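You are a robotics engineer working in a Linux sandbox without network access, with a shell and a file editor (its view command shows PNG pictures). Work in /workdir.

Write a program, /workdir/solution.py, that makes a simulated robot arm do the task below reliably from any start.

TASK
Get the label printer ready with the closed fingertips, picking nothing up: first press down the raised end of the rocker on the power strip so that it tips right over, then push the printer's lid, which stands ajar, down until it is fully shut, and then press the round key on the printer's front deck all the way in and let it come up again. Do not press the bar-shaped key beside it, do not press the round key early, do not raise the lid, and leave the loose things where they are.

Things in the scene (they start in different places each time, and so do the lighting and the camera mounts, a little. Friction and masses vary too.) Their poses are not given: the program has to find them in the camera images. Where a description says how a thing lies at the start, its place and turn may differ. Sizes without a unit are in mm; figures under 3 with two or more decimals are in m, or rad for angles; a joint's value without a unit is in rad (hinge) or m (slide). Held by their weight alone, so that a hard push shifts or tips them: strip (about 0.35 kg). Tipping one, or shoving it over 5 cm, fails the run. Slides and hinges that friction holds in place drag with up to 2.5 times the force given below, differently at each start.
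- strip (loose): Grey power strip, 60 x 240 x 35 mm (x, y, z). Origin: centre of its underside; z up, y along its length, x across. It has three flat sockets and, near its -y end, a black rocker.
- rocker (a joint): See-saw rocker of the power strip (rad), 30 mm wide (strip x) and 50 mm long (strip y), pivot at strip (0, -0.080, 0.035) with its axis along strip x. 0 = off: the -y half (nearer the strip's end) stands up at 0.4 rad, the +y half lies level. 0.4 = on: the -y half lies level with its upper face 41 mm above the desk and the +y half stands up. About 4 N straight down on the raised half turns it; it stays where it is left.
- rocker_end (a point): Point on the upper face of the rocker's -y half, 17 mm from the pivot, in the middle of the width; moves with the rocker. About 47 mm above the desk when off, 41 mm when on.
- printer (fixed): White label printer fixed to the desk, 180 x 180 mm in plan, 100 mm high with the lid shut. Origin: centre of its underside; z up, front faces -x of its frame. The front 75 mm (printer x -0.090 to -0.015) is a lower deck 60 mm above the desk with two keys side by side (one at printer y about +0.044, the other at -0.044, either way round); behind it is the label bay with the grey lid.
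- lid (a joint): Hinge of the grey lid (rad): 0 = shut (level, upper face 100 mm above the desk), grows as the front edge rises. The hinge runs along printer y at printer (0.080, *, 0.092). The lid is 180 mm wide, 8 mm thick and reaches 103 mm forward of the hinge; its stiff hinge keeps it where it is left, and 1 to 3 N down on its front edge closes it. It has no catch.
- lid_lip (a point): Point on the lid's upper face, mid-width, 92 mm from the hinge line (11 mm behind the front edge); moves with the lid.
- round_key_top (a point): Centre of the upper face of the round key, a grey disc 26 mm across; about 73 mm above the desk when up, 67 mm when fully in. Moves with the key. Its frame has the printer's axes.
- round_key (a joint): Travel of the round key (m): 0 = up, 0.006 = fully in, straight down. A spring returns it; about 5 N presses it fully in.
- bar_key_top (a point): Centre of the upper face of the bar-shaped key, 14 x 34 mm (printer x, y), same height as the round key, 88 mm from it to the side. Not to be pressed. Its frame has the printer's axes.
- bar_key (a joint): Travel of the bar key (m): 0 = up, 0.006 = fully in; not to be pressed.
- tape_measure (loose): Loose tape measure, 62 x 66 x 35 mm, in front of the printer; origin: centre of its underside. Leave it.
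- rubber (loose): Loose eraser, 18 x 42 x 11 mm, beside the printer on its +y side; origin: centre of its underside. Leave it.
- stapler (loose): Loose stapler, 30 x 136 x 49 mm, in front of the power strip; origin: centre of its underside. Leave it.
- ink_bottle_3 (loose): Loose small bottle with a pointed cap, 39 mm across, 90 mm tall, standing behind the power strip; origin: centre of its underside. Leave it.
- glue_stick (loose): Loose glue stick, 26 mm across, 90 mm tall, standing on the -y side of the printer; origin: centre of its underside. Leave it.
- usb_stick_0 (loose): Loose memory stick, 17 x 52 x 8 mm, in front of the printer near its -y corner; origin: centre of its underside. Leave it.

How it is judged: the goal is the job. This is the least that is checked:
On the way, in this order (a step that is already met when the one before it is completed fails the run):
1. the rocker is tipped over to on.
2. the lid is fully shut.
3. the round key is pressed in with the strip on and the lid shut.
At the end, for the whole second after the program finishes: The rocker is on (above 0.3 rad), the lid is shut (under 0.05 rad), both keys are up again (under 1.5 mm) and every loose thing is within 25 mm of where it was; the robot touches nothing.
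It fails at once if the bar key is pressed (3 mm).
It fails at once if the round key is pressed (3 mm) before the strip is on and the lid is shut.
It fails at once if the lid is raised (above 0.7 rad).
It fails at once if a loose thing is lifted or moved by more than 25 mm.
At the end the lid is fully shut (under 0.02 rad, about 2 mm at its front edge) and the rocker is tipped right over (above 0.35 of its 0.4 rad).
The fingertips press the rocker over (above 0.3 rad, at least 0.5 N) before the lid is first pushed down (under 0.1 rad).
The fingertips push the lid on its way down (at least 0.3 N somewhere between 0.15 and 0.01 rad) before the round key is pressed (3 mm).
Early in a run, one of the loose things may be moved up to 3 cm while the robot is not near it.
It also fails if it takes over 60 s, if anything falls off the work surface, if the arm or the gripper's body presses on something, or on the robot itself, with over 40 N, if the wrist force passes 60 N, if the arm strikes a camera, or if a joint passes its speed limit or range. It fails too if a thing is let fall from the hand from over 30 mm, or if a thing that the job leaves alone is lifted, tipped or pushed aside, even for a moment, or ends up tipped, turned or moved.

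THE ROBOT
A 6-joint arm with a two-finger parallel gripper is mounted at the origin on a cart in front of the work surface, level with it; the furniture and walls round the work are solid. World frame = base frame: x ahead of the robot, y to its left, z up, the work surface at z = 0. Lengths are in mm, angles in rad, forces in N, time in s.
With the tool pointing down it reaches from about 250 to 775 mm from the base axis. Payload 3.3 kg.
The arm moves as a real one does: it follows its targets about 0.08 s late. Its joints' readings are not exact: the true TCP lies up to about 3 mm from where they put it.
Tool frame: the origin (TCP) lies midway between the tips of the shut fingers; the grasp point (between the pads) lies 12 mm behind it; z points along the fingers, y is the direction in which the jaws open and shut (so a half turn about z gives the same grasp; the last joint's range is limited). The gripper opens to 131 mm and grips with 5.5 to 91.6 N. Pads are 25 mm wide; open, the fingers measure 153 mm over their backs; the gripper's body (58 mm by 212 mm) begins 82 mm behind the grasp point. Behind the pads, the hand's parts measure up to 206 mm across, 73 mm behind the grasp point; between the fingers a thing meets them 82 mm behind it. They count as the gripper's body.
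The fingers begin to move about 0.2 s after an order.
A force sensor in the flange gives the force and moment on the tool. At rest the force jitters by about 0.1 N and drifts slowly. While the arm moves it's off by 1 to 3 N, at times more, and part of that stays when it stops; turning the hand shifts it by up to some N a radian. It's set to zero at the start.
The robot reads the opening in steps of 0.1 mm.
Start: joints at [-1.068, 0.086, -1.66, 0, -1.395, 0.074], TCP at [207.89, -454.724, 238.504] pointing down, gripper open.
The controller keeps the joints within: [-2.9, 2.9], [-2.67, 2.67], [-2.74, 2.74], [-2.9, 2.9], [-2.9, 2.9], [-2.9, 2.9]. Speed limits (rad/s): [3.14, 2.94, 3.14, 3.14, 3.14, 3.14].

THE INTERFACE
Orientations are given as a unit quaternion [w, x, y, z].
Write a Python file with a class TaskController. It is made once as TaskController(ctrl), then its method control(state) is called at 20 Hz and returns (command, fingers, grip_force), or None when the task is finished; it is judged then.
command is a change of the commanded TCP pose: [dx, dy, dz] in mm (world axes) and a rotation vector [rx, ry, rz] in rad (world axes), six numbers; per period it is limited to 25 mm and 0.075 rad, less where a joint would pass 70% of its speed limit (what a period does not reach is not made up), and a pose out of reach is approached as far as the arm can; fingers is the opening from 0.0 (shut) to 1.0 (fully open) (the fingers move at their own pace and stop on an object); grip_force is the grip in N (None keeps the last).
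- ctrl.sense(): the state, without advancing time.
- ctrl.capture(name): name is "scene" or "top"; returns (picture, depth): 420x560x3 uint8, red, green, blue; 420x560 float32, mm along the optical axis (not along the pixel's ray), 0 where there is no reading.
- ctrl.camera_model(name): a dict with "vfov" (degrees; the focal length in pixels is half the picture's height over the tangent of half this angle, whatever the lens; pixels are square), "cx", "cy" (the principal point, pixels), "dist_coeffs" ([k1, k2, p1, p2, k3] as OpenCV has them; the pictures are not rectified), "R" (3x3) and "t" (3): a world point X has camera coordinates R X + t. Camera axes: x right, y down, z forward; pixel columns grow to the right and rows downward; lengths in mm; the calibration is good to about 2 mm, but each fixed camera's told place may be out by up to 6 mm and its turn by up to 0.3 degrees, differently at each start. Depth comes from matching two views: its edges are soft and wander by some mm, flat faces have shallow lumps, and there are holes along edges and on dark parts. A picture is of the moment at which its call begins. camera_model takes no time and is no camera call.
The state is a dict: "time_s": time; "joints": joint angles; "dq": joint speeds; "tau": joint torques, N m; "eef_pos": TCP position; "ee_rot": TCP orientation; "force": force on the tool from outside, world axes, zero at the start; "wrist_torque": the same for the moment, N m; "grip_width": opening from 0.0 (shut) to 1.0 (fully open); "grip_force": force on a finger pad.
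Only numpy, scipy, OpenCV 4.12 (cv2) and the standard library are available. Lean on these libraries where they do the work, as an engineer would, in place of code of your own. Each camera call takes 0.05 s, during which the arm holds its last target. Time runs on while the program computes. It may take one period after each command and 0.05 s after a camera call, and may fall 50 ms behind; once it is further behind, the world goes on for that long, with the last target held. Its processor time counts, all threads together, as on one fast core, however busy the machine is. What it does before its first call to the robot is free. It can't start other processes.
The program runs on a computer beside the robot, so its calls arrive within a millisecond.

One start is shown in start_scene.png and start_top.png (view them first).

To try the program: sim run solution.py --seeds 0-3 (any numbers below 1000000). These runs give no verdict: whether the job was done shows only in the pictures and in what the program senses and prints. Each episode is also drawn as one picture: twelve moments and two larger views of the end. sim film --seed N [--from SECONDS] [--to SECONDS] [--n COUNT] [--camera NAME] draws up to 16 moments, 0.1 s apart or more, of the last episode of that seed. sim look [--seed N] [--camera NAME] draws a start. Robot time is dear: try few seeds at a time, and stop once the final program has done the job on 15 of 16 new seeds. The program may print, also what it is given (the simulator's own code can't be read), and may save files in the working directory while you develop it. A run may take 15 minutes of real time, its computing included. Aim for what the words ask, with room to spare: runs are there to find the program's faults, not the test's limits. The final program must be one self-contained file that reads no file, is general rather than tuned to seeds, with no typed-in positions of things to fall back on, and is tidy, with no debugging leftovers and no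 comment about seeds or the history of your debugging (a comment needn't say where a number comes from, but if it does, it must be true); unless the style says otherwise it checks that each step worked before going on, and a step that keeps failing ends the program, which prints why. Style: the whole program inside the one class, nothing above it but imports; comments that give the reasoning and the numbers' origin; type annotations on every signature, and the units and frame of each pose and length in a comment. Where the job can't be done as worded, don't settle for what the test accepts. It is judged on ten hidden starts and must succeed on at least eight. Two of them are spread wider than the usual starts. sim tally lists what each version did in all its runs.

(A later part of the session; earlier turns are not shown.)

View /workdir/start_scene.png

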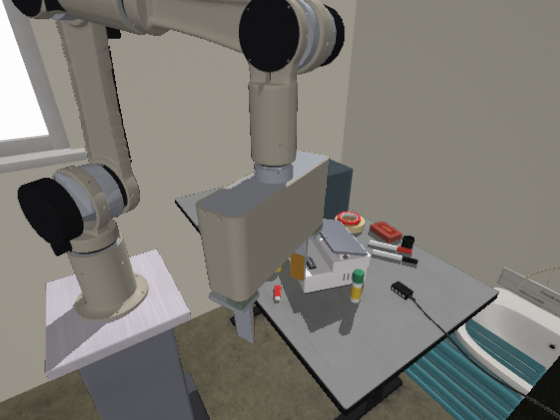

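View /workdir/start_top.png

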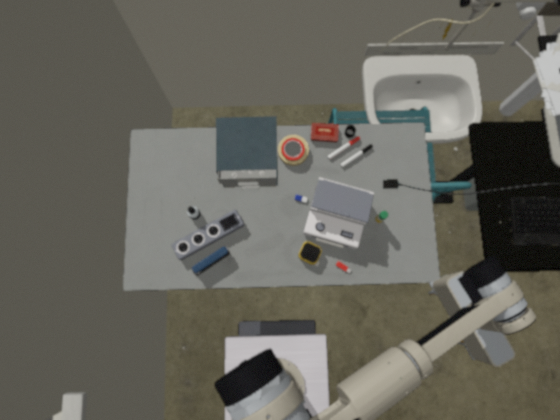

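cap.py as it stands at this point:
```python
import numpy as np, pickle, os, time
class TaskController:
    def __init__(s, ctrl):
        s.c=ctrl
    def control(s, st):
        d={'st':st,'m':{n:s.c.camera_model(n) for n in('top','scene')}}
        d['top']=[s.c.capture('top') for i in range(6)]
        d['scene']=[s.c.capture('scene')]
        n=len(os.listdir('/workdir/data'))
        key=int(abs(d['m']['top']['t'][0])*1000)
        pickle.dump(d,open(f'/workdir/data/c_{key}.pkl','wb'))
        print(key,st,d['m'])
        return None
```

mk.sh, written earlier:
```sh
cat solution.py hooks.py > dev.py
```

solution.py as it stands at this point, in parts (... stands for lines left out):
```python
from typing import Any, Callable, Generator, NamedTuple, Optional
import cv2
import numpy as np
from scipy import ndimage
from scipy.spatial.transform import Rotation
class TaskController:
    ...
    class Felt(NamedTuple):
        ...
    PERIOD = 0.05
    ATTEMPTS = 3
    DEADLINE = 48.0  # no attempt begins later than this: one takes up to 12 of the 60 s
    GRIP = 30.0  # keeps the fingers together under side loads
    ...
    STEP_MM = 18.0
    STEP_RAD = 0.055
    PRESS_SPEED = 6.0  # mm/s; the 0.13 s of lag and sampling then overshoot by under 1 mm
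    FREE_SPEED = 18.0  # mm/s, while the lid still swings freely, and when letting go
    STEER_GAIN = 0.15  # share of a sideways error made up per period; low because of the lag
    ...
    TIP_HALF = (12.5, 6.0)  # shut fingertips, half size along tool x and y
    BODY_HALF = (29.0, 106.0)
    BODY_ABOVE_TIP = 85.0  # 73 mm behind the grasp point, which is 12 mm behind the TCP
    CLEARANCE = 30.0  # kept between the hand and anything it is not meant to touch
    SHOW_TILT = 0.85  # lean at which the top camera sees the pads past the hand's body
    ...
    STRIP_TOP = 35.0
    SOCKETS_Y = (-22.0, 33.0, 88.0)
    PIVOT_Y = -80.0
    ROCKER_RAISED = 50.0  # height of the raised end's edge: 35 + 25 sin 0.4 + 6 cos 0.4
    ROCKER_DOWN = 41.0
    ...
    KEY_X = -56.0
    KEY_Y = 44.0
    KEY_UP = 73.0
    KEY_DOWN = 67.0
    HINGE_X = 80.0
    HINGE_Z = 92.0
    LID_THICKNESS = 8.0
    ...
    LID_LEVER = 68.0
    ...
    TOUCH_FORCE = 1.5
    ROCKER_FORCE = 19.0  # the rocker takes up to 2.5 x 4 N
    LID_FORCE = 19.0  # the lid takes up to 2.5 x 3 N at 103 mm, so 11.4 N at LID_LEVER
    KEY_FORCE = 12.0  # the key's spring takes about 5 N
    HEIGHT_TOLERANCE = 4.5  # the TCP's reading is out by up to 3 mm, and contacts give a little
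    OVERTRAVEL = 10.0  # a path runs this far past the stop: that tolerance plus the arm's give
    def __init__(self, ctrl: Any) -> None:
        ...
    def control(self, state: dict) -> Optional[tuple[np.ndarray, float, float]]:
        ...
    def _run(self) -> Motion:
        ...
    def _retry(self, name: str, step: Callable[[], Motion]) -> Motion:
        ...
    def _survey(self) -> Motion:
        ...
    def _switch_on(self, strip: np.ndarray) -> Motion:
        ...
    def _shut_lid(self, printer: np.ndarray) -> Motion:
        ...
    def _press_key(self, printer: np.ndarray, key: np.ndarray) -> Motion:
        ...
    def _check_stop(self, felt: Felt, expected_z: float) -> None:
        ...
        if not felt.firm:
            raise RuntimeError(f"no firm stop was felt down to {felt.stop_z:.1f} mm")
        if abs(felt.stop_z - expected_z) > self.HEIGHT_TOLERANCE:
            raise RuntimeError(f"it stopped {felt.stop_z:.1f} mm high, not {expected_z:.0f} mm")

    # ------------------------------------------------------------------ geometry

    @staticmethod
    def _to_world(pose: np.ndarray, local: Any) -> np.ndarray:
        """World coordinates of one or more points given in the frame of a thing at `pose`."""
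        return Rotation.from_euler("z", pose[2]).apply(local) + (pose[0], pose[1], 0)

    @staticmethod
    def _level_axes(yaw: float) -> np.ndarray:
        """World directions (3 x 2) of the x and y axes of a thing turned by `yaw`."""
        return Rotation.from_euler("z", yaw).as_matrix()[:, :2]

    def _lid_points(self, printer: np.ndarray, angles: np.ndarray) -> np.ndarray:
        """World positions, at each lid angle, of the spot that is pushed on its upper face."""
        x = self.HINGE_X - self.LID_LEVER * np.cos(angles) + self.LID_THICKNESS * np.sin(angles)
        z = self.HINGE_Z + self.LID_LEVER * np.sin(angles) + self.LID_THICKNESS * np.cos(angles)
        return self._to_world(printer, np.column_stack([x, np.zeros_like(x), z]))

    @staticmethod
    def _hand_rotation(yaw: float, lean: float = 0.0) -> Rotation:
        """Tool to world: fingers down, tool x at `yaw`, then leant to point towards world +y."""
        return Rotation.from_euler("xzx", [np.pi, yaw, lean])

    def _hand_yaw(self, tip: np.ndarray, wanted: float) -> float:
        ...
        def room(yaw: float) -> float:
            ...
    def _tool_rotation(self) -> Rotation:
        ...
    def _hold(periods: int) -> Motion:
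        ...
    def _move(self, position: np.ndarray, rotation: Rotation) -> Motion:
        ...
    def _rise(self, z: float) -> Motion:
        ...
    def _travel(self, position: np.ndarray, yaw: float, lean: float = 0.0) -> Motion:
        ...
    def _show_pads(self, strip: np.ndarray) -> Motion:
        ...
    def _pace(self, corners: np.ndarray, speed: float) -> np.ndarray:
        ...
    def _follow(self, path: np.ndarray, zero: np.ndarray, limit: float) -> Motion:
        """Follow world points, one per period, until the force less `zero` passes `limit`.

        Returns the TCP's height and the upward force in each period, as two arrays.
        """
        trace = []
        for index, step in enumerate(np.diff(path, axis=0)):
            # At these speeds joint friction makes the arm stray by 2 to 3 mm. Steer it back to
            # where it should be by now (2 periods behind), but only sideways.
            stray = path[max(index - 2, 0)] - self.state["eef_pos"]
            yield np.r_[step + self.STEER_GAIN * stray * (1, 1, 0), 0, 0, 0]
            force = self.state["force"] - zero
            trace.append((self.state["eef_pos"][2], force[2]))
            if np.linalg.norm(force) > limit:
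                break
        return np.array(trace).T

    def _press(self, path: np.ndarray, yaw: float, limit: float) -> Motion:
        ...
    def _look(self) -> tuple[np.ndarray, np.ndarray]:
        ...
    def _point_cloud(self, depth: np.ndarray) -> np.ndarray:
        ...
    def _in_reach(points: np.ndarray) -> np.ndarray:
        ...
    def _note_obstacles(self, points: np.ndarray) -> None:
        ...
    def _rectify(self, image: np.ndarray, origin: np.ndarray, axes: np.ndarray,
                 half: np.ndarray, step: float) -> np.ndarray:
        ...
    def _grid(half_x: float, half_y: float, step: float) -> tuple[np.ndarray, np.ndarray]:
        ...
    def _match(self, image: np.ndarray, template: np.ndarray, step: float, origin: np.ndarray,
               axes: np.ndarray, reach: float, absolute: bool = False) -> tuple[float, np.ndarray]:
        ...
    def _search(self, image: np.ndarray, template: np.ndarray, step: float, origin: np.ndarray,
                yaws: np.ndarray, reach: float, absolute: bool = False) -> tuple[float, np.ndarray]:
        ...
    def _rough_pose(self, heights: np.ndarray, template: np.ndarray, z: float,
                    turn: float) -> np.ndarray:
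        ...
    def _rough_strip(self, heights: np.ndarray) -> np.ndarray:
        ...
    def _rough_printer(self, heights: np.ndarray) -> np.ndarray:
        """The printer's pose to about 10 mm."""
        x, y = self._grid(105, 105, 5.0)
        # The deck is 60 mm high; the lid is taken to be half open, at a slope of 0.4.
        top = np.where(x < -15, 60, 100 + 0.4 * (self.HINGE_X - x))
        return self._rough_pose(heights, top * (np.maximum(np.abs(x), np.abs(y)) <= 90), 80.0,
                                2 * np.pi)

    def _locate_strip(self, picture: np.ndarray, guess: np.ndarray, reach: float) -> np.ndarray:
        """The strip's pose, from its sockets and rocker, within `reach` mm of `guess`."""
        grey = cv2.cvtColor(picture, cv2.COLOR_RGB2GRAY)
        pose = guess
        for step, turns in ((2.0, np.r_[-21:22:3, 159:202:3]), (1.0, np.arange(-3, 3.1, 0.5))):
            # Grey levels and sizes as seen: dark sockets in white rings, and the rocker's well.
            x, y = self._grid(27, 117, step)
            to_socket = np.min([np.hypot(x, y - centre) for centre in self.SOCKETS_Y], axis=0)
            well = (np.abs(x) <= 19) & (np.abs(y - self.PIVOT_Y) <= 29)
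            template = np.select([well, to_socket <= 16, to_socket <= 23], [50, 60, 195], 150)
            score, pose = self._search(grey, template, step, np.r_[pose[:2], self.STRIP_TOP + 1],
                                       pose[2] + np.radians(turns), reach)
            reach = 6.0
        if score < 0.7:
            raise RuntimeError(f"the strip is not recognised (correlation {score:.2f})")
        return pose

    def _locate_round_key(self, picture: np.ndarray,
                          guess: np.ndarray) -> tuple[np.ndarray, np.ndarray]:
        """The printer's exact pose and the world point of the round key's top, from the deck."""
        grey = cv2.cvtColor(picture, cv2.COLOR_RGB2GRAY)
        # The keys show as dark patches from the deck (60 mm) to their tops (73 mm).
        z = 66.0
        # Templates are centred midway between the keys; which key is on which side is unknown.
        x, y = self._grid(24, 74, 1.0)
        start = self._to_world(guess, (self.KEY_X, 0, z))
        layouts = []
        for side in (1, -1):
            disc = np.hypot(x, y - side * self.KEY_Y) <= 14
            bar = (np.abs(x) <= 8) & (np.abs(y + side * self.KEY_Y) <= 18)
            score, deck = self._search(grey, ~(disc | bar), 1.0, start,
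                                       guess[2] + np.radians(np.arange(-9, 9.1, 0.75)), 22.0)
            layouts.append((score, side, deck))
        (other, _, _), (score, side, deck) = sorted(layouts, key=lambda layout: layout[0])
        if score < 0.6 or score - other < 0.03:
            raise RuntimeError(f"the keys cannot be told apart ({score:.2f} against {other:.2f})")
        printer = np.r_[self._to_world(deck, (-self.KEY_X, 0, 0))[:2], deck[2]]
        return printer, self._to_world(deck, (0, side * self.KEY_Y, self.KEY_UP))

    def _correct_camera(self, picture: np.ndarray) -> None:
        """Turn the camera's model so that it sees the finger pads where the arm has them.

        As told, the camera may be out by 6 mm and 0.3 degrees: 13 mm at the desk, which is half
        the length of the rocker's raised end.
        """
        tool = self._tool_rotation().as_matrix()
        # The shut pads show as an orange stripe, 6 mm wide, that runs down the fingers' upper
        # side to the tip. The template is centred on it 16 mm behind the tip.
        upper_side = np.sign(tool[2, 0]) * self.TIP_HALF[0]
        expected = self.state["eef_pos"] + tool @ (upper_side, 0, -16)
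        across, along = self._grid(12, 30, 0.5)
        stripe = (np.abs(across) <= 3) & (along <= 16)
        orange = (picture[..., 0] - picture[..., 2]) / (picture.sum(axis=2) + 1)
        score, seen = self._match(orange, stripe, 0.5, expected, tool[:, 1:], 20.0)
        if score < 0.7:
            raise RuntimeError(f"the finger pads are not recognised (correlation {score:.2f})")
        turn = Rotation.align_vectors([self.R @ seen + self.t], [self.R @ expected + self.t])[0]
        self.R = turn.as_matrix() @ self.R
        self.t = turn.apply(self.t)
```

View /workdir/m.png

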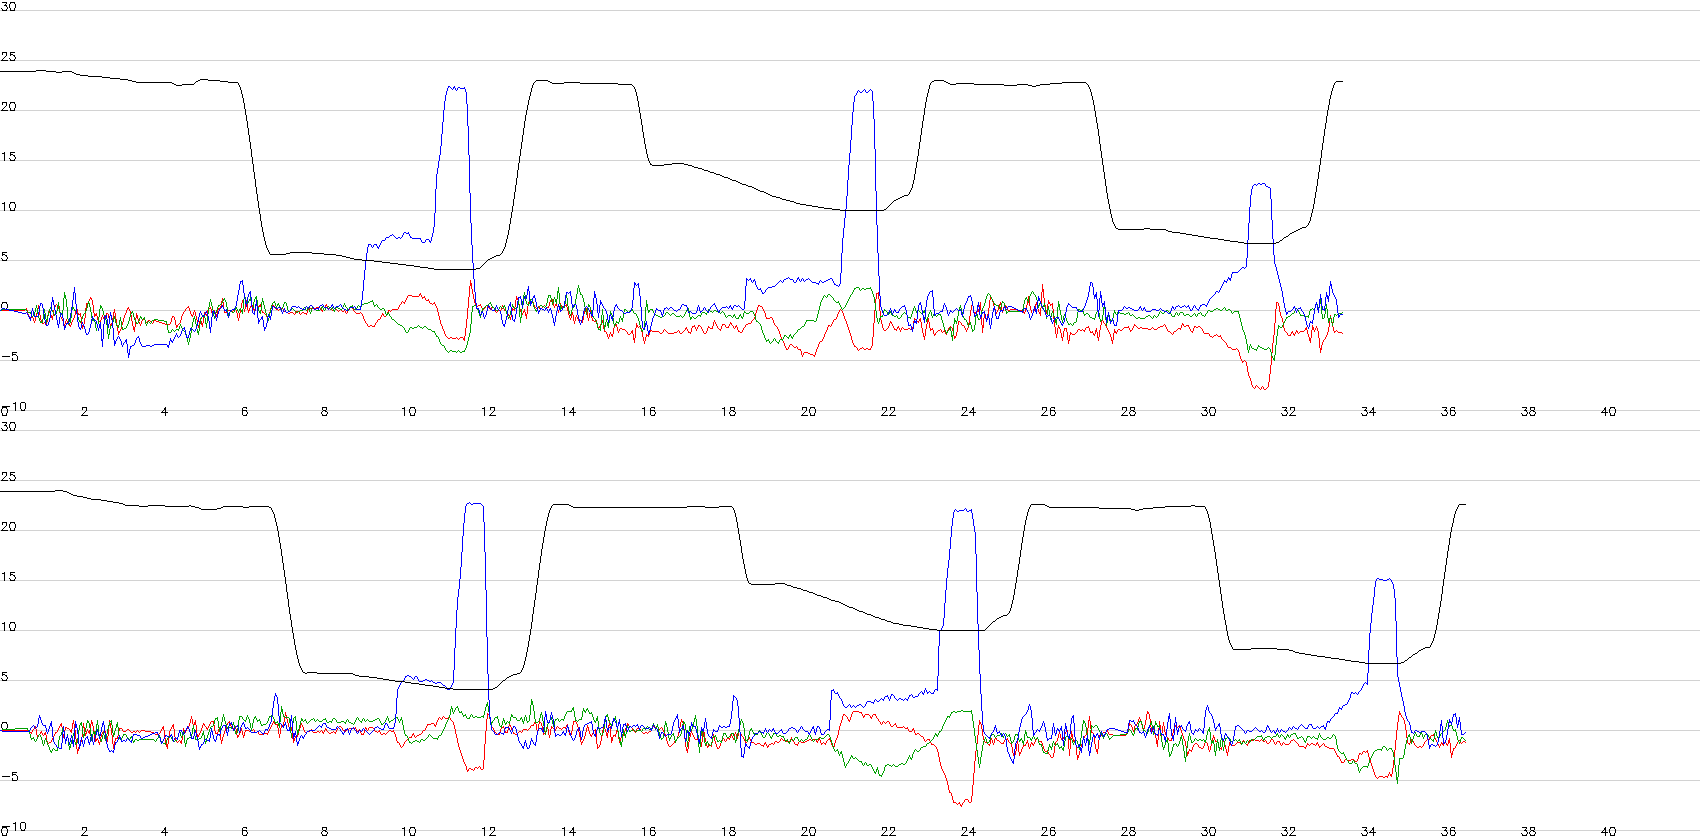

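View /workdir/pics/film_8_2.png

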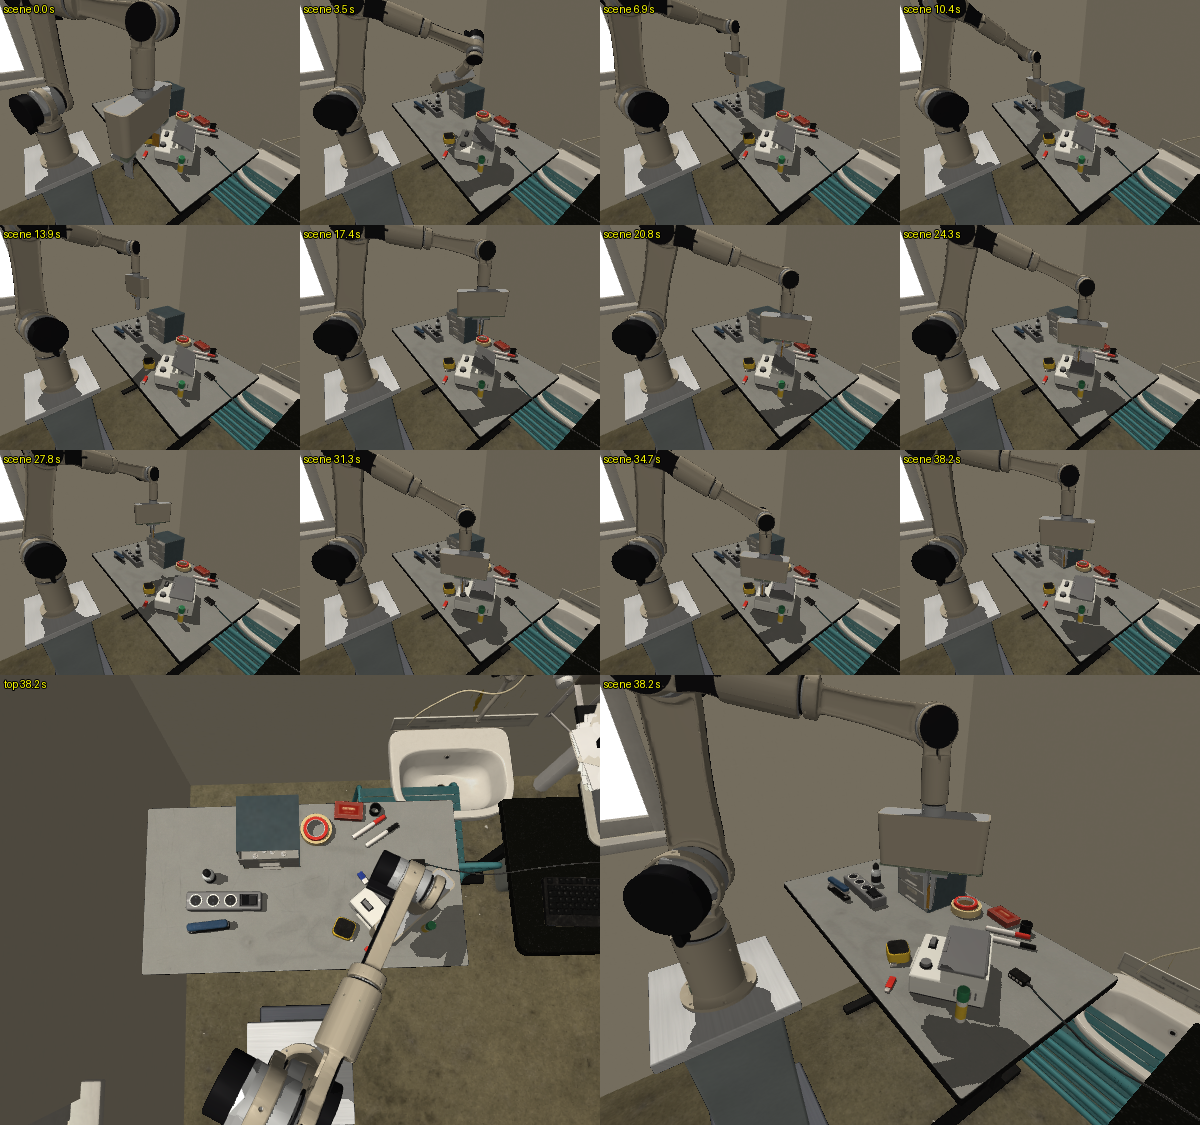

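```bash
cd /workdir; for s in $(seq 20 49); do sim look --seed $s --camera top; done | awk '{print $2}' > looks.txt; python3 -c "
import cv2,numpy as np
im=[cv2.resize(cv2.imread(f.strip())[125:295,120:430],None,fx=1.3,fy=1.3,interpolation=cv2.INTER_CUBIC) for f in open('looks.txt')]
cv2.imwrite('m.png',np.vstack([np.hstack(im[i:i+5]) for i in range(0,30,5)]))"
```

View /workdir/m.png

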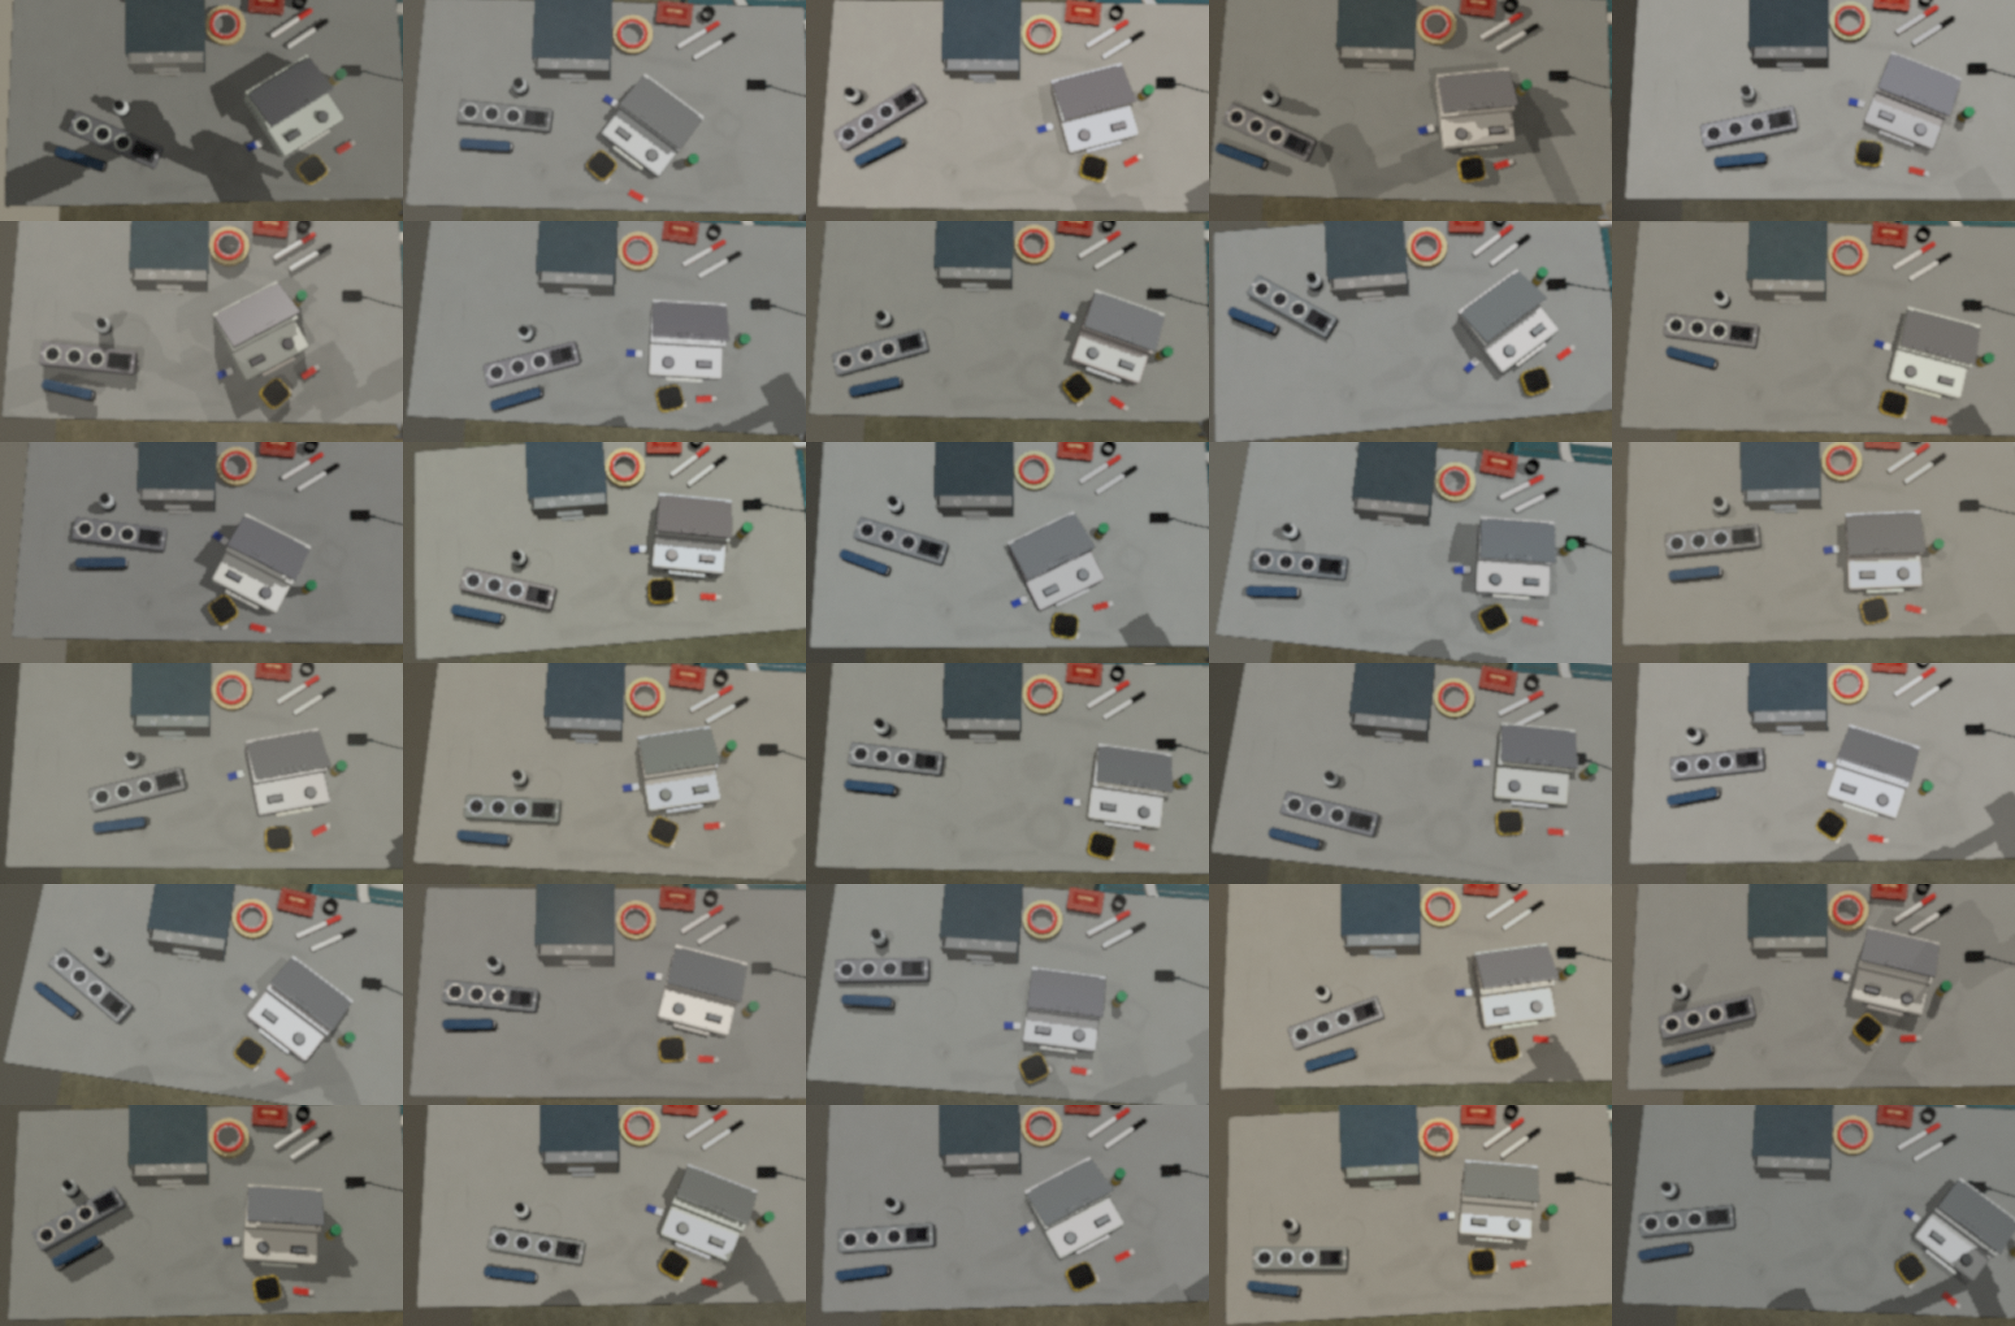

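```bash
cd /workdir; sed -i 's/print(key,st,d\[.m.\])/print(key)/' cap.py; for s in 20 23 25 39 44 45 49 40; do sim run cap.py --seeds $s | sed -n '1p;4p' | tr '\n' ' '; echo; done; python3 off.py
```

View /workdir/m.png

```text
seed 20: ran (1.65 s)     26913 
seed 23: ran (1.65 s)     50868 
seed 25: ran (1.65 s)     41395 
seed 39: ran (1.65 s)     2234 
seed 44: ran (1.65 s)     916 
seed 45: ran (1.65 s)     12687 
seed 49: ran (1.65 s)     22324 
seed 40: ran (1.65 s)     79973 
data/c_12687.pkl [559.99 309.24   0.5 ] [ 520.57 -201.35    6.2 ] 224 [-7.19, 0.94, 0.96, -17.82, 0.69, 0.6] 0.37
data/c_22324.pkl [518.07 338.33   0.14] [ 508.17 -353.      5.65] 224 [-6.97, 0.96, 0.97, -17.44, 0.62, 0.73] 0.34
data/c_2234.pkl [556.28 263.78   0.1 ] [ 517.45 -127.2     5.96] 224 [-5.87, 0.97, 0.97, -18.86, 0.81, 0.95] 0.37
data/c_2241.pkl [535.99 228.72   6.27] [ 501.2  -291.16    5.39] 223 [-7.53, 0.95, 0.96, -18.54, 0.83, 0.97] 0.36
data/c_26913.pkl [463.4  203.84   5.87] [ 532.01 -242.74    0.54] 226 [-6.8, 0.83, 0.83, -17.44, 0.82, 0.93] 0.35
data/c_3076.pkl [510.86 218.58   6.01] [ 552.19 -250.8     0.08] 225 [-8.02, 0.96, 0.96, -17.38, 0.83, 0.97] 0.33
data/c_41395.pkl [448.97 274.38   6.2 ] [ 516.65 -152.04    0.52] 224 [-8.03, 0.94, 0.95, -19.06, 0.72, 0.84] 0.3
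data/c_50868.pkl [465.81 339.59   5.88] [ 526.5  -180.38    0.13] 223 [-6.25, 0.95, 0.96, -18.44, 0.75, 0.67] 0.29
data/c_7119.pkl [461.37 144.17   0.07] [ 545.07 -179.67   -0.01] 224 [-7.08, 0.95, 0.96, -16.82, 0.79, 0.94] 0.3
data/c_79973.pkl [517.49 299.24   5.73] [ 519.65 -218.78    5.75] 224 [-7.28, 0.95, 0.96, -18.34, 0.81, 0.95] 0.28
data/c_916.pkl [489.31 286.84   0.23] [ 591.06 -182.43    6.03] 222 [-5.82, 0.97, 0.97, -19.2, 0.61, 0.65] 0.28
data/c_9248.pkl [573.41 314.19   0.25] [ 492.71 -180.52    6.01] 227 [-7.31, 0.97, 0.97, -15.94, 0.97, 0.82] 0.3
```

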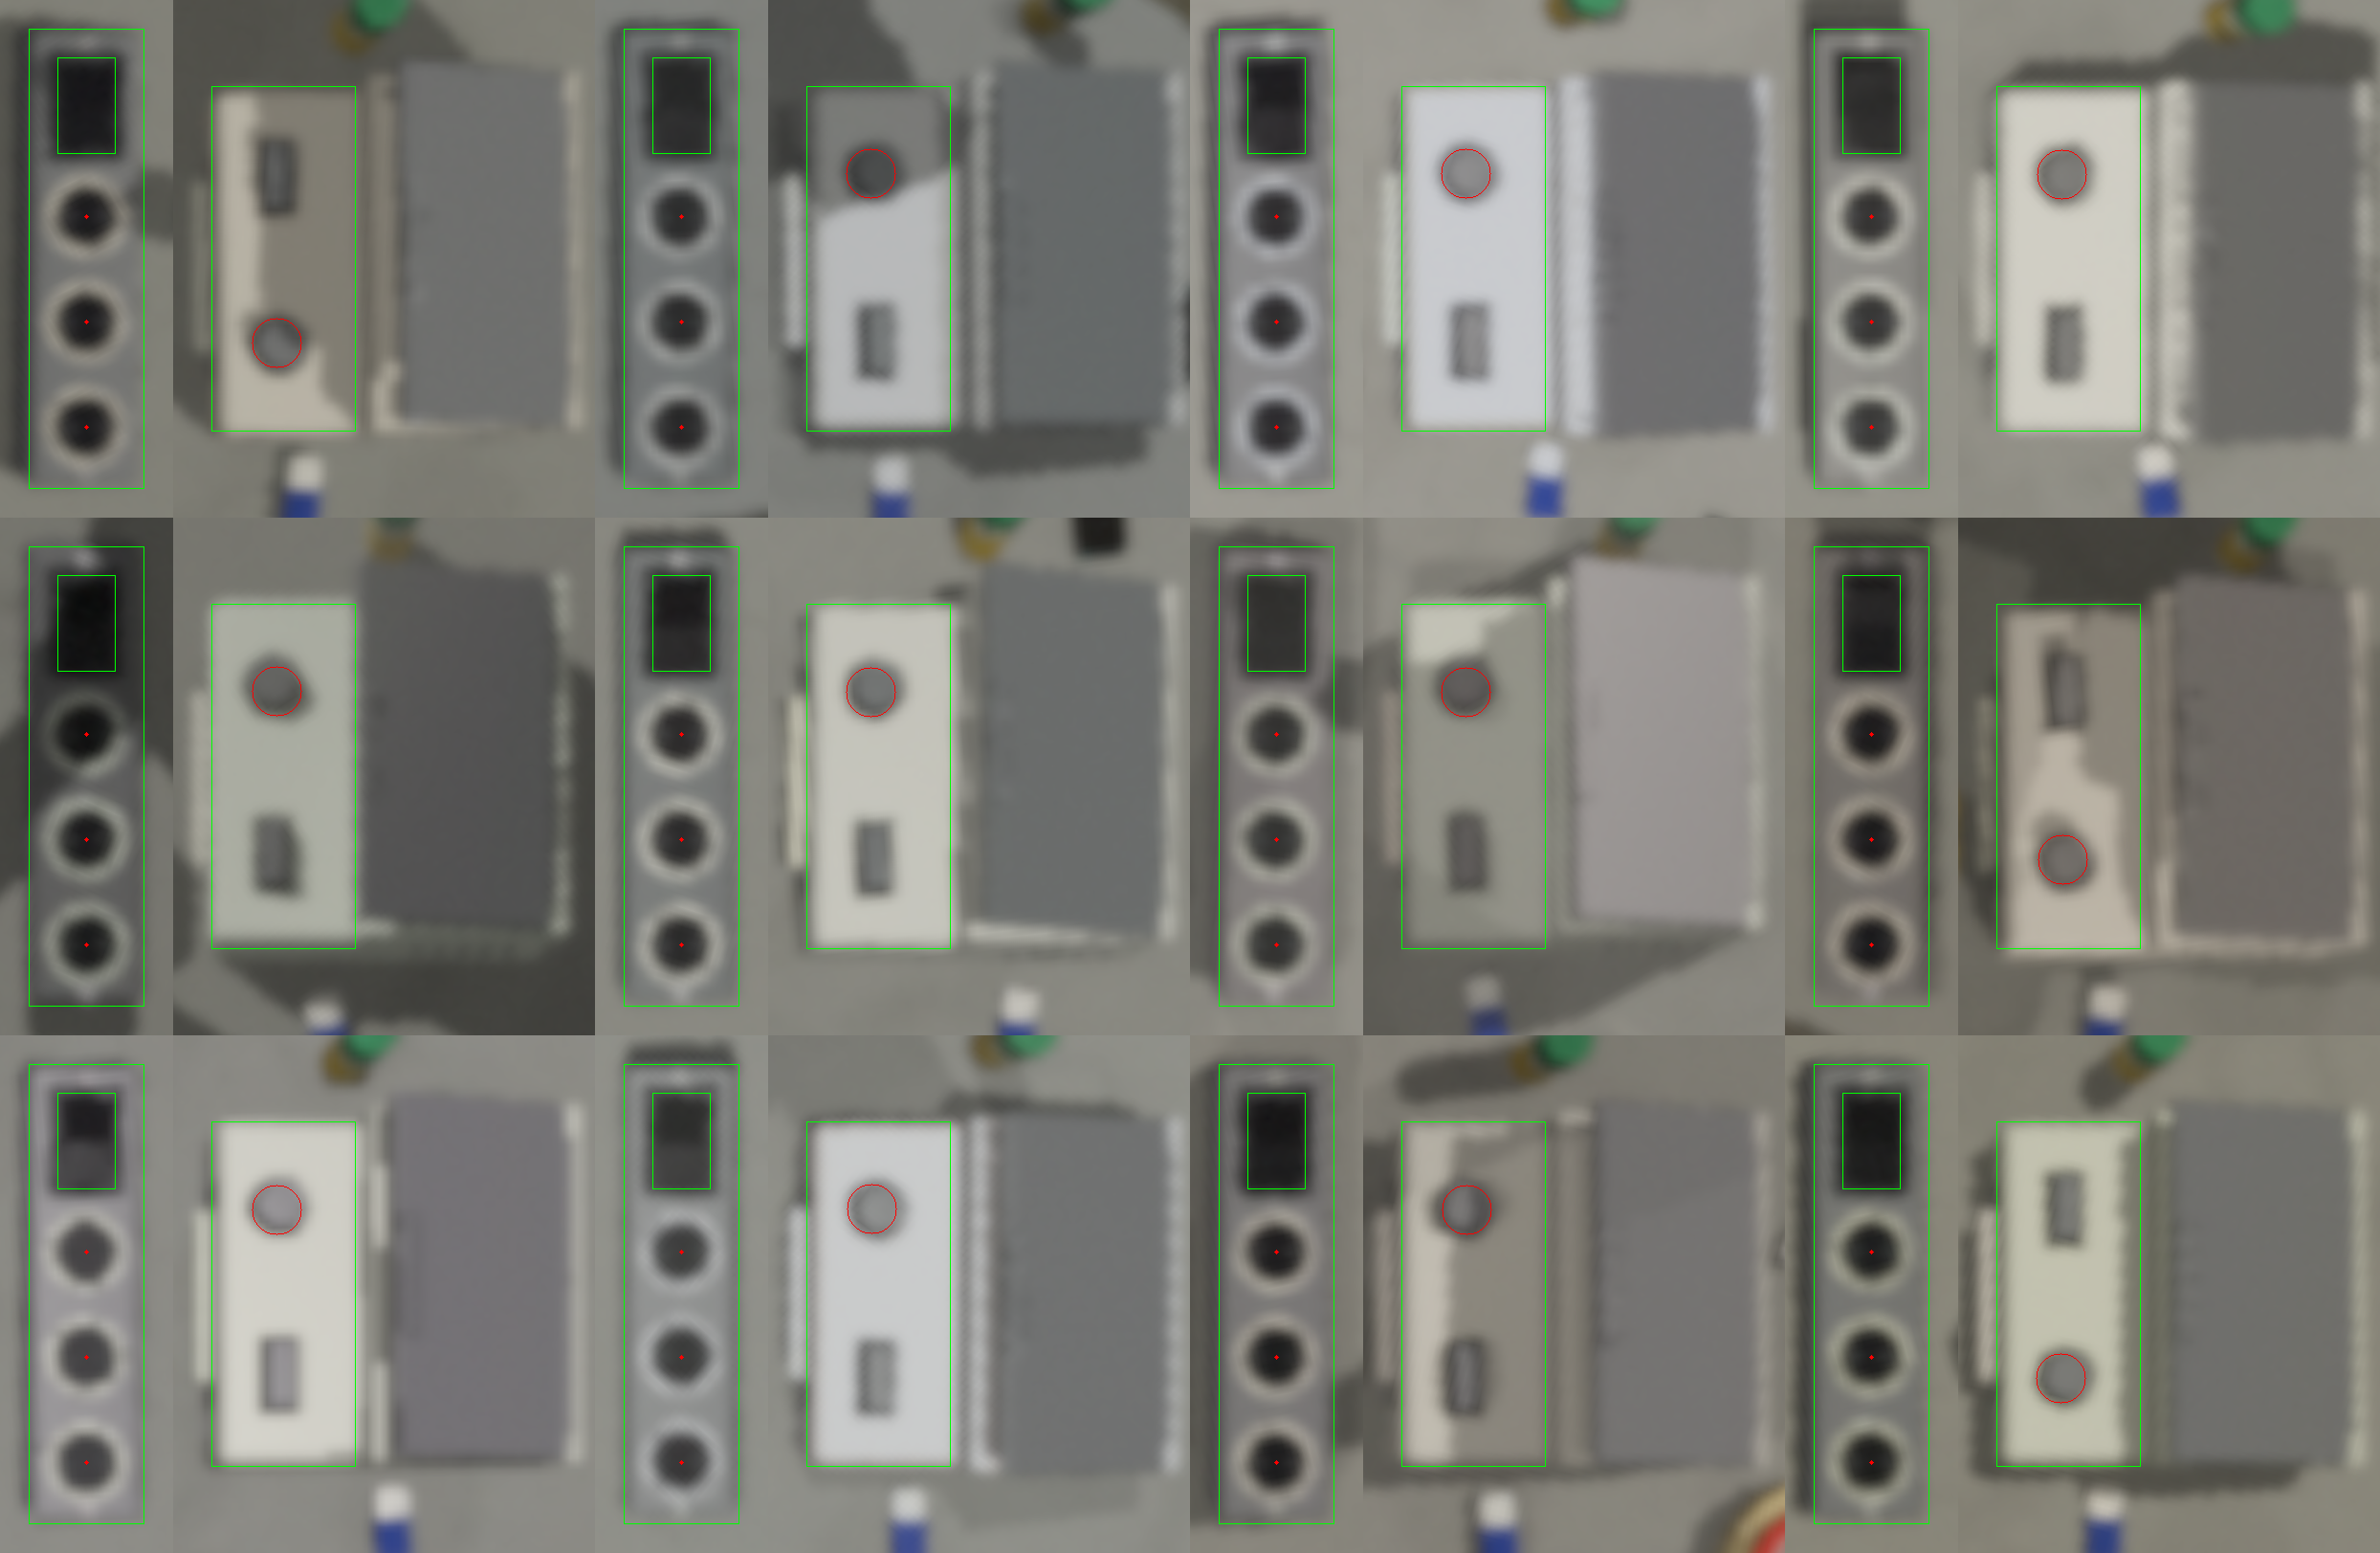

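```bash
cd /workdir; cat > t2.py <<'E'
exec(open('off.py').read().split('rows=[]')[0])
rng=np.random.default_rng(0)
def bh(g,k): 
    l=np.log(g+5);return -cv2.morphologyEx(l,cv2.MORPH_BLACKHAT,cv2.getStructuringElement(cv2.MORPH_ELLIPSE,(k,k)))
def hp(g,s):
    l=np.log(g+5);return l-cv2.GaussianBlur(l,(0,0),s)
V={'raw':(lambda g:g,0),'bh13':(lambda g:bh(g,13),0),'bh17':(lambda g:bh(g,17),0),'hp2':(lambda g:hp(g,2),6.2),'hp3':(lambda g:hp(g,3),9.3),'bh13hp':(lambda g:bh(g,13)-cv2.GaussianBlur(bh(g,13),(0,0),2.5),7.7)}
res={k:[] for k in V};sres={k:[] for k in V}
for f in sorted(glob.glob('data/c_*')):
    d=pickle.load(open(f,'rb'));c=T(Fake(d['m'],d['top']));c.state=d['st'];c.sc=[]
    pic,dep=c._look();H=np.maximum(c._point_cloud(dep)[...,2],0).astype(np.float32)
    guess=c._rough_printer(H);pr,key=c._locate_round_key(pic,guess);true=np.sign((key[:2]-pr[:2])@c._level_axes(pr[2])[:2,1])
    print('rough err',guess-pr)
    g0=cv2.cvtColor(pic,cv2.COLOR_RGB2GRAY);mid=c._to_world(pr,(-56,0,66));u=c.K@(c.R@mid+c.t);u=u[:2]/u[2]
    for n in range(9):
        M=np.zeros((420,560),np.uint8)
        if n: cv2.fillPoly(M,[cv2.boxPoints((tuple(u+rng.normal(0,14,2)),(rng.uniform(15,50),90),rng.uniform(0,180))).astype(np.int32)],1)
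        g=g0*(1-.38*cv2.GaussianBlur(M.astype(np.float32),(0,0),.9))
        x,y=c._grid(24,74,1.)
        for k,(F,s) in V.items():
            im=F(g);o={}
            for side in(1,-1):
                t=(~((np.hypot(x,y-side*44)<=14)|((abs(x)<=8)&(abs(y+side*44)<=18)))).astype(np.float32)
                if s: t=t-cv2.GaussianBlur(t,(0,0),s)
                o[side]=c._search(im,t,1.,c._to_world(guess,(-56,0,66)),guess[2]+np.radians(np.arange(-9,9.1,1.5)),22.)
            (sres if n else res)[k].append((o[true][0],o[true][0]-o[-true][0],np.linalg.norm(o[true][1][:2]-mid[:2])))
for k in V:
    a=np.array(res[k]);b=np.array(sres[k])
    print(k,'real min',a.min(0)[:2],'margins',np.sort(a[:,1])[:5],'| synth score',np.percentile(b[:,0],[0,5,50]),'margin',np.percentile(b[:,1],[0,5,50]),'err',np.percentile(b[:,2],[95,100]))
E
python3 t2.py
```

```text
rough err [ 3.78 -2.77 -0.03]
rough err [ 2.28 -5.37  0.  ]
rough err [ 3.7  -1.54  0.01]
rough err [ 3.67 -4.65  0.05]
rough err [-0.67 -4.74 -0.01]
rough err [ 5.32 -4.13  0.03]
rough err [ 9.33 -6.16  0.  ]
rough err [ 3.28 -2.06 -0.03]
rough err [ 4.93 -5.33  0.01]
rough err [ 5.88 -3.81  0.01]
rough err [ 1.66 -1.1  -0.07]
rough err [ 5.14 -3.73 -0.04]
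raw real min [0.65 0.05] margins [0.05 0.09 0.09 0.11 0.12] | synth score [0.34 0.42 0.62] margin [-0.02  0.03  0.08] err [4.62 9.85]
bh13 real min [0.81 0.09] margins [0.09 0.11 0.12 0.14 0.15] | synth score [0.67 0.8  0.94] margin [0.03 0.08 0.14] err [2.24 4.52]
bh17 real min [0.81 0.09] margins [0.09 0.1  0.12 0.14 0.14] | synth score [0.64 0.79 0.94] margin [0.02 0.08 0.14] err [2.87 4.5 ]
hp2 real min [0.5  0.13] margins [0.13 0.19 0.24 0.32 0.34] | synth score [0.39 0.48 0.75] margin [0.02 0.11 0.31] err [4.08 8.03]
hp3 real min [0.58 0.13] margins [0.13 0.17 0.2  0.25 0.27] | synth score [0.44 0.55 0.8 ] margin [0.04 0.11 0.24] err [4.08 6.28]
bh13hp real min [0.53 0.07] margins [0.07 0.2  0.3  0.32 0.34] | synth score [0.42 0.52 0.83] margin [-0.    0.07  0.32] err [2.43 4.08]
```

```bash
cd /workdir; cat > t3.py <<'E'
exec(open('t2.py').read().split('V={')[0])
V={'raw':lambda g:g,'log':lambda g:np.log(g+5),'bh15':lambda g:bh(g,15),'bh17':lambda g:bh(g,17),'bh21':lambda g:bh(g,21)}
res={k:[] for k in V}
for f in sorted(glob.glob('data/c_*')):
    d=pickle.load(open(f,'rb'));c=T(Fake(d['m'],d['top']));c.state=d['st'];c.sc=[]
    pic,dep=c._look();H=np.maximum(c._point_cloud(dep)[...,2],0).astype(np.float32)
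    guess=c._rough_strip(H);st=c._locate_strip(pic,guess,25.);print(guess-st)
    g0=cv2.cvtColor(pic,cv2.COLOR_RGB2GRAY);u=c.K@(c.R@np.r_[st[:2],36]+c.t);u=u[:2]/u[2]
    for n in range(6):
        M=np.zeros((420,560),np.uint8)
        if n: cv2.fillPoly(M,[cv2.boxPoints((tuple(u+rng.normal(0,20,2)),(rng.uniform(15,50),90),rng.uniform(0,180))).astype(np.int32)],1)
        g=g0*(1-.45*cv2.GaussianBlur(M.astype(np.float32),(0,0),.9))
        for k,F in V.items():
            im=F(g);pose=st+[20,-20,.1];reach=55.
            for step, turns in ((2.0, np.r_[-21:22:3, 159:202:3]), (1.0, np.arange(-3, 3.1, 0.5))):
                x, y = c._grid(27, 117, step)
                ts = np.min([np.hypot(x, y - ce) for ce in c.SOCKETS_Y], axis=0)
                t = np.select([(np.abs(x) <= 19) & (np.abs(y +80) <= 29), ts <= 16, ts <= 23], [50, 60, 195], 150)
                sc,pose=c._search(im,t,step,np.r_[pose[:2],36],pose[2]+np.radians(turns),reach);reach=6.
            res[k].append((sc,np.linalg.norm(c._to_world(pose,(0,-97,0))-c._to_world(st,(0,-97,0)))))
for k in V:
    b=np.array(res[k]);print(k,np.percentile(b[:,0],[0,5,50]),np.percentile(b[:,1],[50,95,100]))
E
python3 t3.py
```

```text
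[-1.35 -4.02  0.03]
[-2.34 -4.4  -0.03]
[-2.88 -1.31  0.  ]
[-7.   -5.98 -3.23]
[-2.86 -6.39 -3.15]
[-3.41 -1.15 -3.19]
[-0.33 -2.98 -3.16]
[-2.64 -1.01 -3.16]
[-0.89 -2.07  0.03]
[-3.29 -1.44 -3.12]
[-1.54 -2.37 -0.02]
[-4.58 -2.27 -0.04]
raw [0.58 0.65 0.78] [0.8  1.94 4.08]
log [0.65 0.7  0.83] [0.8  2.56 3.4 ]
bh15 [0.77 0.84 0.9 ] [0.83 1.75 2.71]
bh17 [0.79 0.86 0.9 ] [0.7  1.73 2.71]
bh21 [0.83 0.86 0.92] [0.56 1.73 2.7 ]
```

```bash
cd /workdir; python3 - <<'E'
s=open('solution.py').read()
def rep(a,b):
    global s
    assert s.count(a)==1,a
    s=s.replace(a,b)
rep('''    def _locate_strip(self''','''    @staticmethod
    def _without_shadows(picture: np.ndarray, size: int) -> np.ndarray:
        """Log brightness relative to the surroundings, of dark marks under `size` pixels wide.

        A cast shadow is wider than that and dims a mark and its surroundings alike, so it drops
        out. A pixel is about 3.2 mm at the desk.
        """
        log_grey = np.log(np.maximum(cv2.cvtColor(picture, cv2.COLOR_RGB2GRAY), 0) + 5)
        disc = cv2.getStructuringElement(cv2.MORPH_ELLIPSE, (size, size))
        return -cv2.morphologyEx(log_grey, cv2.MORPH_BLACKHAT, disc)

    def _locate_strip(self''')
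rep('''        grey = cv2.cvtColor(picture, cv2.COLOR_RGB2GRAY)
        pose = guess
''','''        marks = self._without_shadows(picture, 21)
        pose = guess
        # Coarsely both ways round, then finely; turns in degrees.
''')
rep("self._search(grey, template, step, np.r_[pose[:2], self.STRIP_TOP + 1],","self._search(marks, template, step, np.r_[pose[:2], self.STRIP_TOP + 1],")
rep('''        if score < 0.7:
            raise RuntimeError(f"the strip''','''        if score < 0.65:
            raise RuntimeError(f"the strip''')
rep('''        grey = cv2.cvtColor(picture, cv2.COLOR_RGB2GRAY)
        # The keys''','''        marks = self._without_shadows(picture, 13)
        # The keys''')
rep("self._search(grey, ~(disc","self._search(marks, ~(disc")
rep("score - other < 0.03","score - other < 0.03")
rep("            if np.linalg.norm(force) > limit:","            if max(abs(force[2]), np.hypot(force[0], force[1])) > limit:")
open('solution.py','w').write(s)
E
python3 off.py; sh mk.sh; for s in 20 49 44 40; do sim run dev.py --seeds $s; done
```

```text
data/c_12687.pkl [559.78 309.3    0.5 ] [ 520.67 -199.67    6.22] 224 [-7.19, 0.91, 0.92, -17.82, 0.91, 0.76] 0.35
data/c_22324.pkl [517.08 338.19   0.14] [ 506.41 -353.76    5.64] 224 [-6.97, 0.95, 0.95, -17.44, 0.79, 0.97] 0.33
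data/c_2234.pkl [556.28 263.78   0.1 ] [ 517.45 -127.2     5.96] 224 [-5.87, 0.94, 0.94, -18.86, 0.8, 0.96] 0.34
data/c_2241.pkl [535.99 228.72   6.27] [ 501.68 -290.72    5.41] 223 [-7.53, 0.95, 0.95, -18.54, 0.83, 0.97] 0.33
data/c_26913.pkl [463.4  203.84   5.87] [ 532.01 -242.74    0.54] 226 [-6.8, 0.89, 0.88, -17.44, 0.82, 0.94] 0.34
data/c_3076.pkl [509.9  218.85   6.01] [ 552.19 -250.8     0.08] 225 [-8.02, 0.95, 0.94, -17.38, 0.82, 0.98] 0.31
data/c_41395.pkl [447.98 274.46   6.2 ] [ 517.2  -154.79    0.51] 224 [-8.03, 0.94, 0.94, -19.06, 0.8, 0.95] 0.34
data/c_50868.pkl [465.81 339.59   5.89] [ 525.61 -181.18    0.12] 223 [-6.25, 0.91, 0.91, -18.44, 0.87, 0.76] 0.34
data/c_7119.pkl [461.37 144.17   0.07] [ 544.07 -179.65   -0.01] 224 [-7.08, 0.91, 0.91, -16.82, 0.79, 0.94] 0.33
data/c_79973.pkl [516.93 298.53   5.73] [ 519.65 -218.78    5.75] 224 [-7.28, 0.93, 0.93, -18.34, 0.81, 0.96] 0.33
data/c_916.pkl [489.31 286.84   0.23] [ 590.33 -181.22    6.03] 222 [-5.82, 0.93, 0.93, -19.2, 0.72, 0.81] 0.34
data/c_9248.pkl [573.41 314.18   0.26] [ 492.71 -180.52    6.01] 227 [-7.31, 0.94, 0.94, -15.94, 0.97, 0.81] 0.34
seed 20: ran (35.43 s, 0.28 s of it while the program computed)
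  peaks (forces smoothed over 0.04 s; joint_speed as a share of its limit): {'wrist_N': 25.3, 'joint_speed': 0.21}
  printed:
    t=0.1 strip [463.4  203.84   5.87] rocker [431.5  130.47] [0.89, 0.88]
    printer [ 532.01 -242.74    0.54] [ 506.38 -309.19   73.  ] [0.82, 0.94]
    pads 0.98 across/along [  1.  -12.5]
    t=3.2 strip [463.21 215.92   5.86] rocker [430.67 142.84] [0.92, 0.92]
    t=10.8 med [-0.5  -1.2   4.94] xy err [ 0.01 -0.01] minFz up -0.6 [48.03 40.16  1.   -0.24]
    printer [ 532.06 -231.08    0.54] [ 506.43 -297.53   73.  ] [0.82, 0.94]
    t=20.7 med [-0.29  0.76  2.47] xy err [ 0.29 -0.07] minFz up -1.2 [117.01  99.46   1.    -0.91]
    lid seen [ 96.88  99.76 105.17]
    t=31.6 med [0.02 2.36 3.19] xy err [-0.  -0.3] minFz up -0.5 [71.63 66.43  1.    2.65]
    Done: the strip is on, the lid is shut and the round key was pressed.
    t=33.9 strip [464.12 215.52   5.86] rocker [431.58 142.43] [0.94, 0.93]
    joints [-1.07 -0.06 -2.05 -0.   -1.71  0.07] [ 0.38  0.44 -1.37  0.72 -0.94  0.94] travel 226 key 26913
seed 20 drawn, picture: /workdir/pics/film_17_20.png
1 run
seed 49: ran (38.9 s, 0.25 s of it while the program computed)
  peaks (forces smoothed over 0.04 s; joint_speed as a share of its limit): {'wrist_N': 23.14, 'joint_speed': 0.2}
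  printed:
    t=0.1 strip [517.08 338.19   0.14] rocker [528.21 258.97] [0.95, 0.95]
    printer [ 506.41 -353.76    5.64] [ 435.21 -355.51   73.  ] [0.79, 0.97]
    pads 0.97 across/along [-2.  -4.5]
    t=3.8 strip [514.54 341.87   0.14] rocker [525.68 262.65] [0.96, 0.95]
    t=12.1 med [ 0.18 -1.32  5.03] xy err [-0.17  0.31] minFz up -1.1 [49.01 40.52  1.   -0.62]
    printer [ 504.4  -349.77    5.64] [ 433.2  -351.52   73.  ] [0.8, 0.97]
    t=24.1 med [ 1.62 -0.86  2.02] xy err [ 0.08 -0.08] minFz up -1.1 [113.69  99.56   1.    -0.42]
    lid seen [ 94.89  98.28 101.27]
    t=35.0 med [-1.42 -1.8   3.1 ] xy err [0.57 0.38] minFz up -0.5 [71.7  66.35  1.    3.09]
    Done: the strip is on, the lid is shut and the round key was pressed.
    t=37.4 strip [514.4  342.86   0.14] rocker [525.54 263.64] [0.95, 0.95]
    joints [-1.07  0.04 -1.75 -0.   -1.64  0.07] [ 0.51  0.52 -1.21  0.82 -1.03  1.67] travel 224 key 22324
seed 49 drawn, picture: /workdir/pics/film_18_49.png
1 run
seed 44: ran (38.93 s, 0.28 s of it while the program computed)
  peaks (forces smoothed over 0.04 s; joint_speed as a share of its limit): {'wrist_N': 24.47, 'joint_speed': 0.22}
  printed:
    t=0.1 strip [489.31 286.84   0.23] rocker [507.31 208.89] [0.93, 0.93]
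    printer [ 590.33 -181.22    6.03] [ 525.23 -210.08   73.  ] [0.72, 0.81]
    pads 0.97 across/along [-5.5 -2. ]
    t=3.6 strip [482.79 288.41   0.23] rocker [500.79 210.46] [0.93, 0.93]
    t=12.2 med [ 0.77 -1.37  5.99] xy err [-0.07 -0.16] minFz up -0.6 [49.27 40.39  1.   -0.26]
    printer [ 583.55 -179.49    6.03] [ 518.44 -208.35   73.  ] [0.72, 0.81]
    t=24.1 med [ 0.8  -4.37  4.97] xy err [-0.22  0.04] minFz up -0.8 [132.33  99.54   1.    -0.2 ]
    lid seen [ 95.55  98.61 101.75]
    t=35.1 med [-2.18 -1.94  3.21] xy err [0.47 0.38] minFz up -0.3 [71.78 66.33  1.    3.05]
    Done: the strip is on, the lid is shut and the round key was pressed.
    t=37.4 strip [481.82 288.19   0.23] rocker [499.82 210.24] [0.94, 0.93]
    joints [-1.07  0.06 -1.78 -0.01 -1.66  0.07] [ 0.44  0.51 -1.23  0.79 -0.99  1.59] travel 222 key 916
seed 44 drawn, picture: /workdir/pics/film_19_44.png
1 run
seed 40: ran (36.33 s, 0.28 s of it while the program computed)
  peaks (forces smoothed over 0.04 s; joint_speed as a share of its limit): {'wrist_N': 23.35, 'joint_speed': 0.22}
  printed:
    t=0.1 strip [516.93 298.53   5.73] rocker [475.13 230.32] [0.93, 0.93]
    printer [ 519.65 -218.78    5.75] [ 449.03 -227.96   73.  ] [0.81, 0.96]
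    pads 0.96 across/along [  7.5 -11.5]
    t=3.6 strip [524.58 309.09   5.73] rocker [482.78 240.88] [0.94, 0.94]
    t=11.3 med [-2.   -1.01  7.75] xy err [ 0.14 -0.04] minFz up -0.8 [49.22 40.39  1.   -0.4 ]
    printer [ 526.99 -210.35    5.75] [ 456.37 -219.53   73.  ] [0.81, 0.96]
    t=21.9 med [ 1.31 -0.19  1.66] xy err [ 0.05 -0.09] minFz up -1.0 [101.93  99.42   1.    -0.84]
    lid seen [ 96.26  99.27 101.54]
    t=32.5 med [-0.61 -1.63  2.96] xy err [0.37 0.52] minFz up -1.1 [71.66 66.23  1.    2.66]
    Done: the strip is on, the lid is shut and the round key was pressed.
    t=34.8 strip [525.95 309.42   5.73] rocker [484.15 241.21] [0.95, 0.94]
    joints [-1.07  0.01 -1.89 -0.   -1.66  0.07] [ 0.52  0.41 -1.37  0.79 -0.98  1.8 ] travel 224 key 79973
seed 40 drawn, picture: /workdir/pics/film_20_40.png
1 run
```

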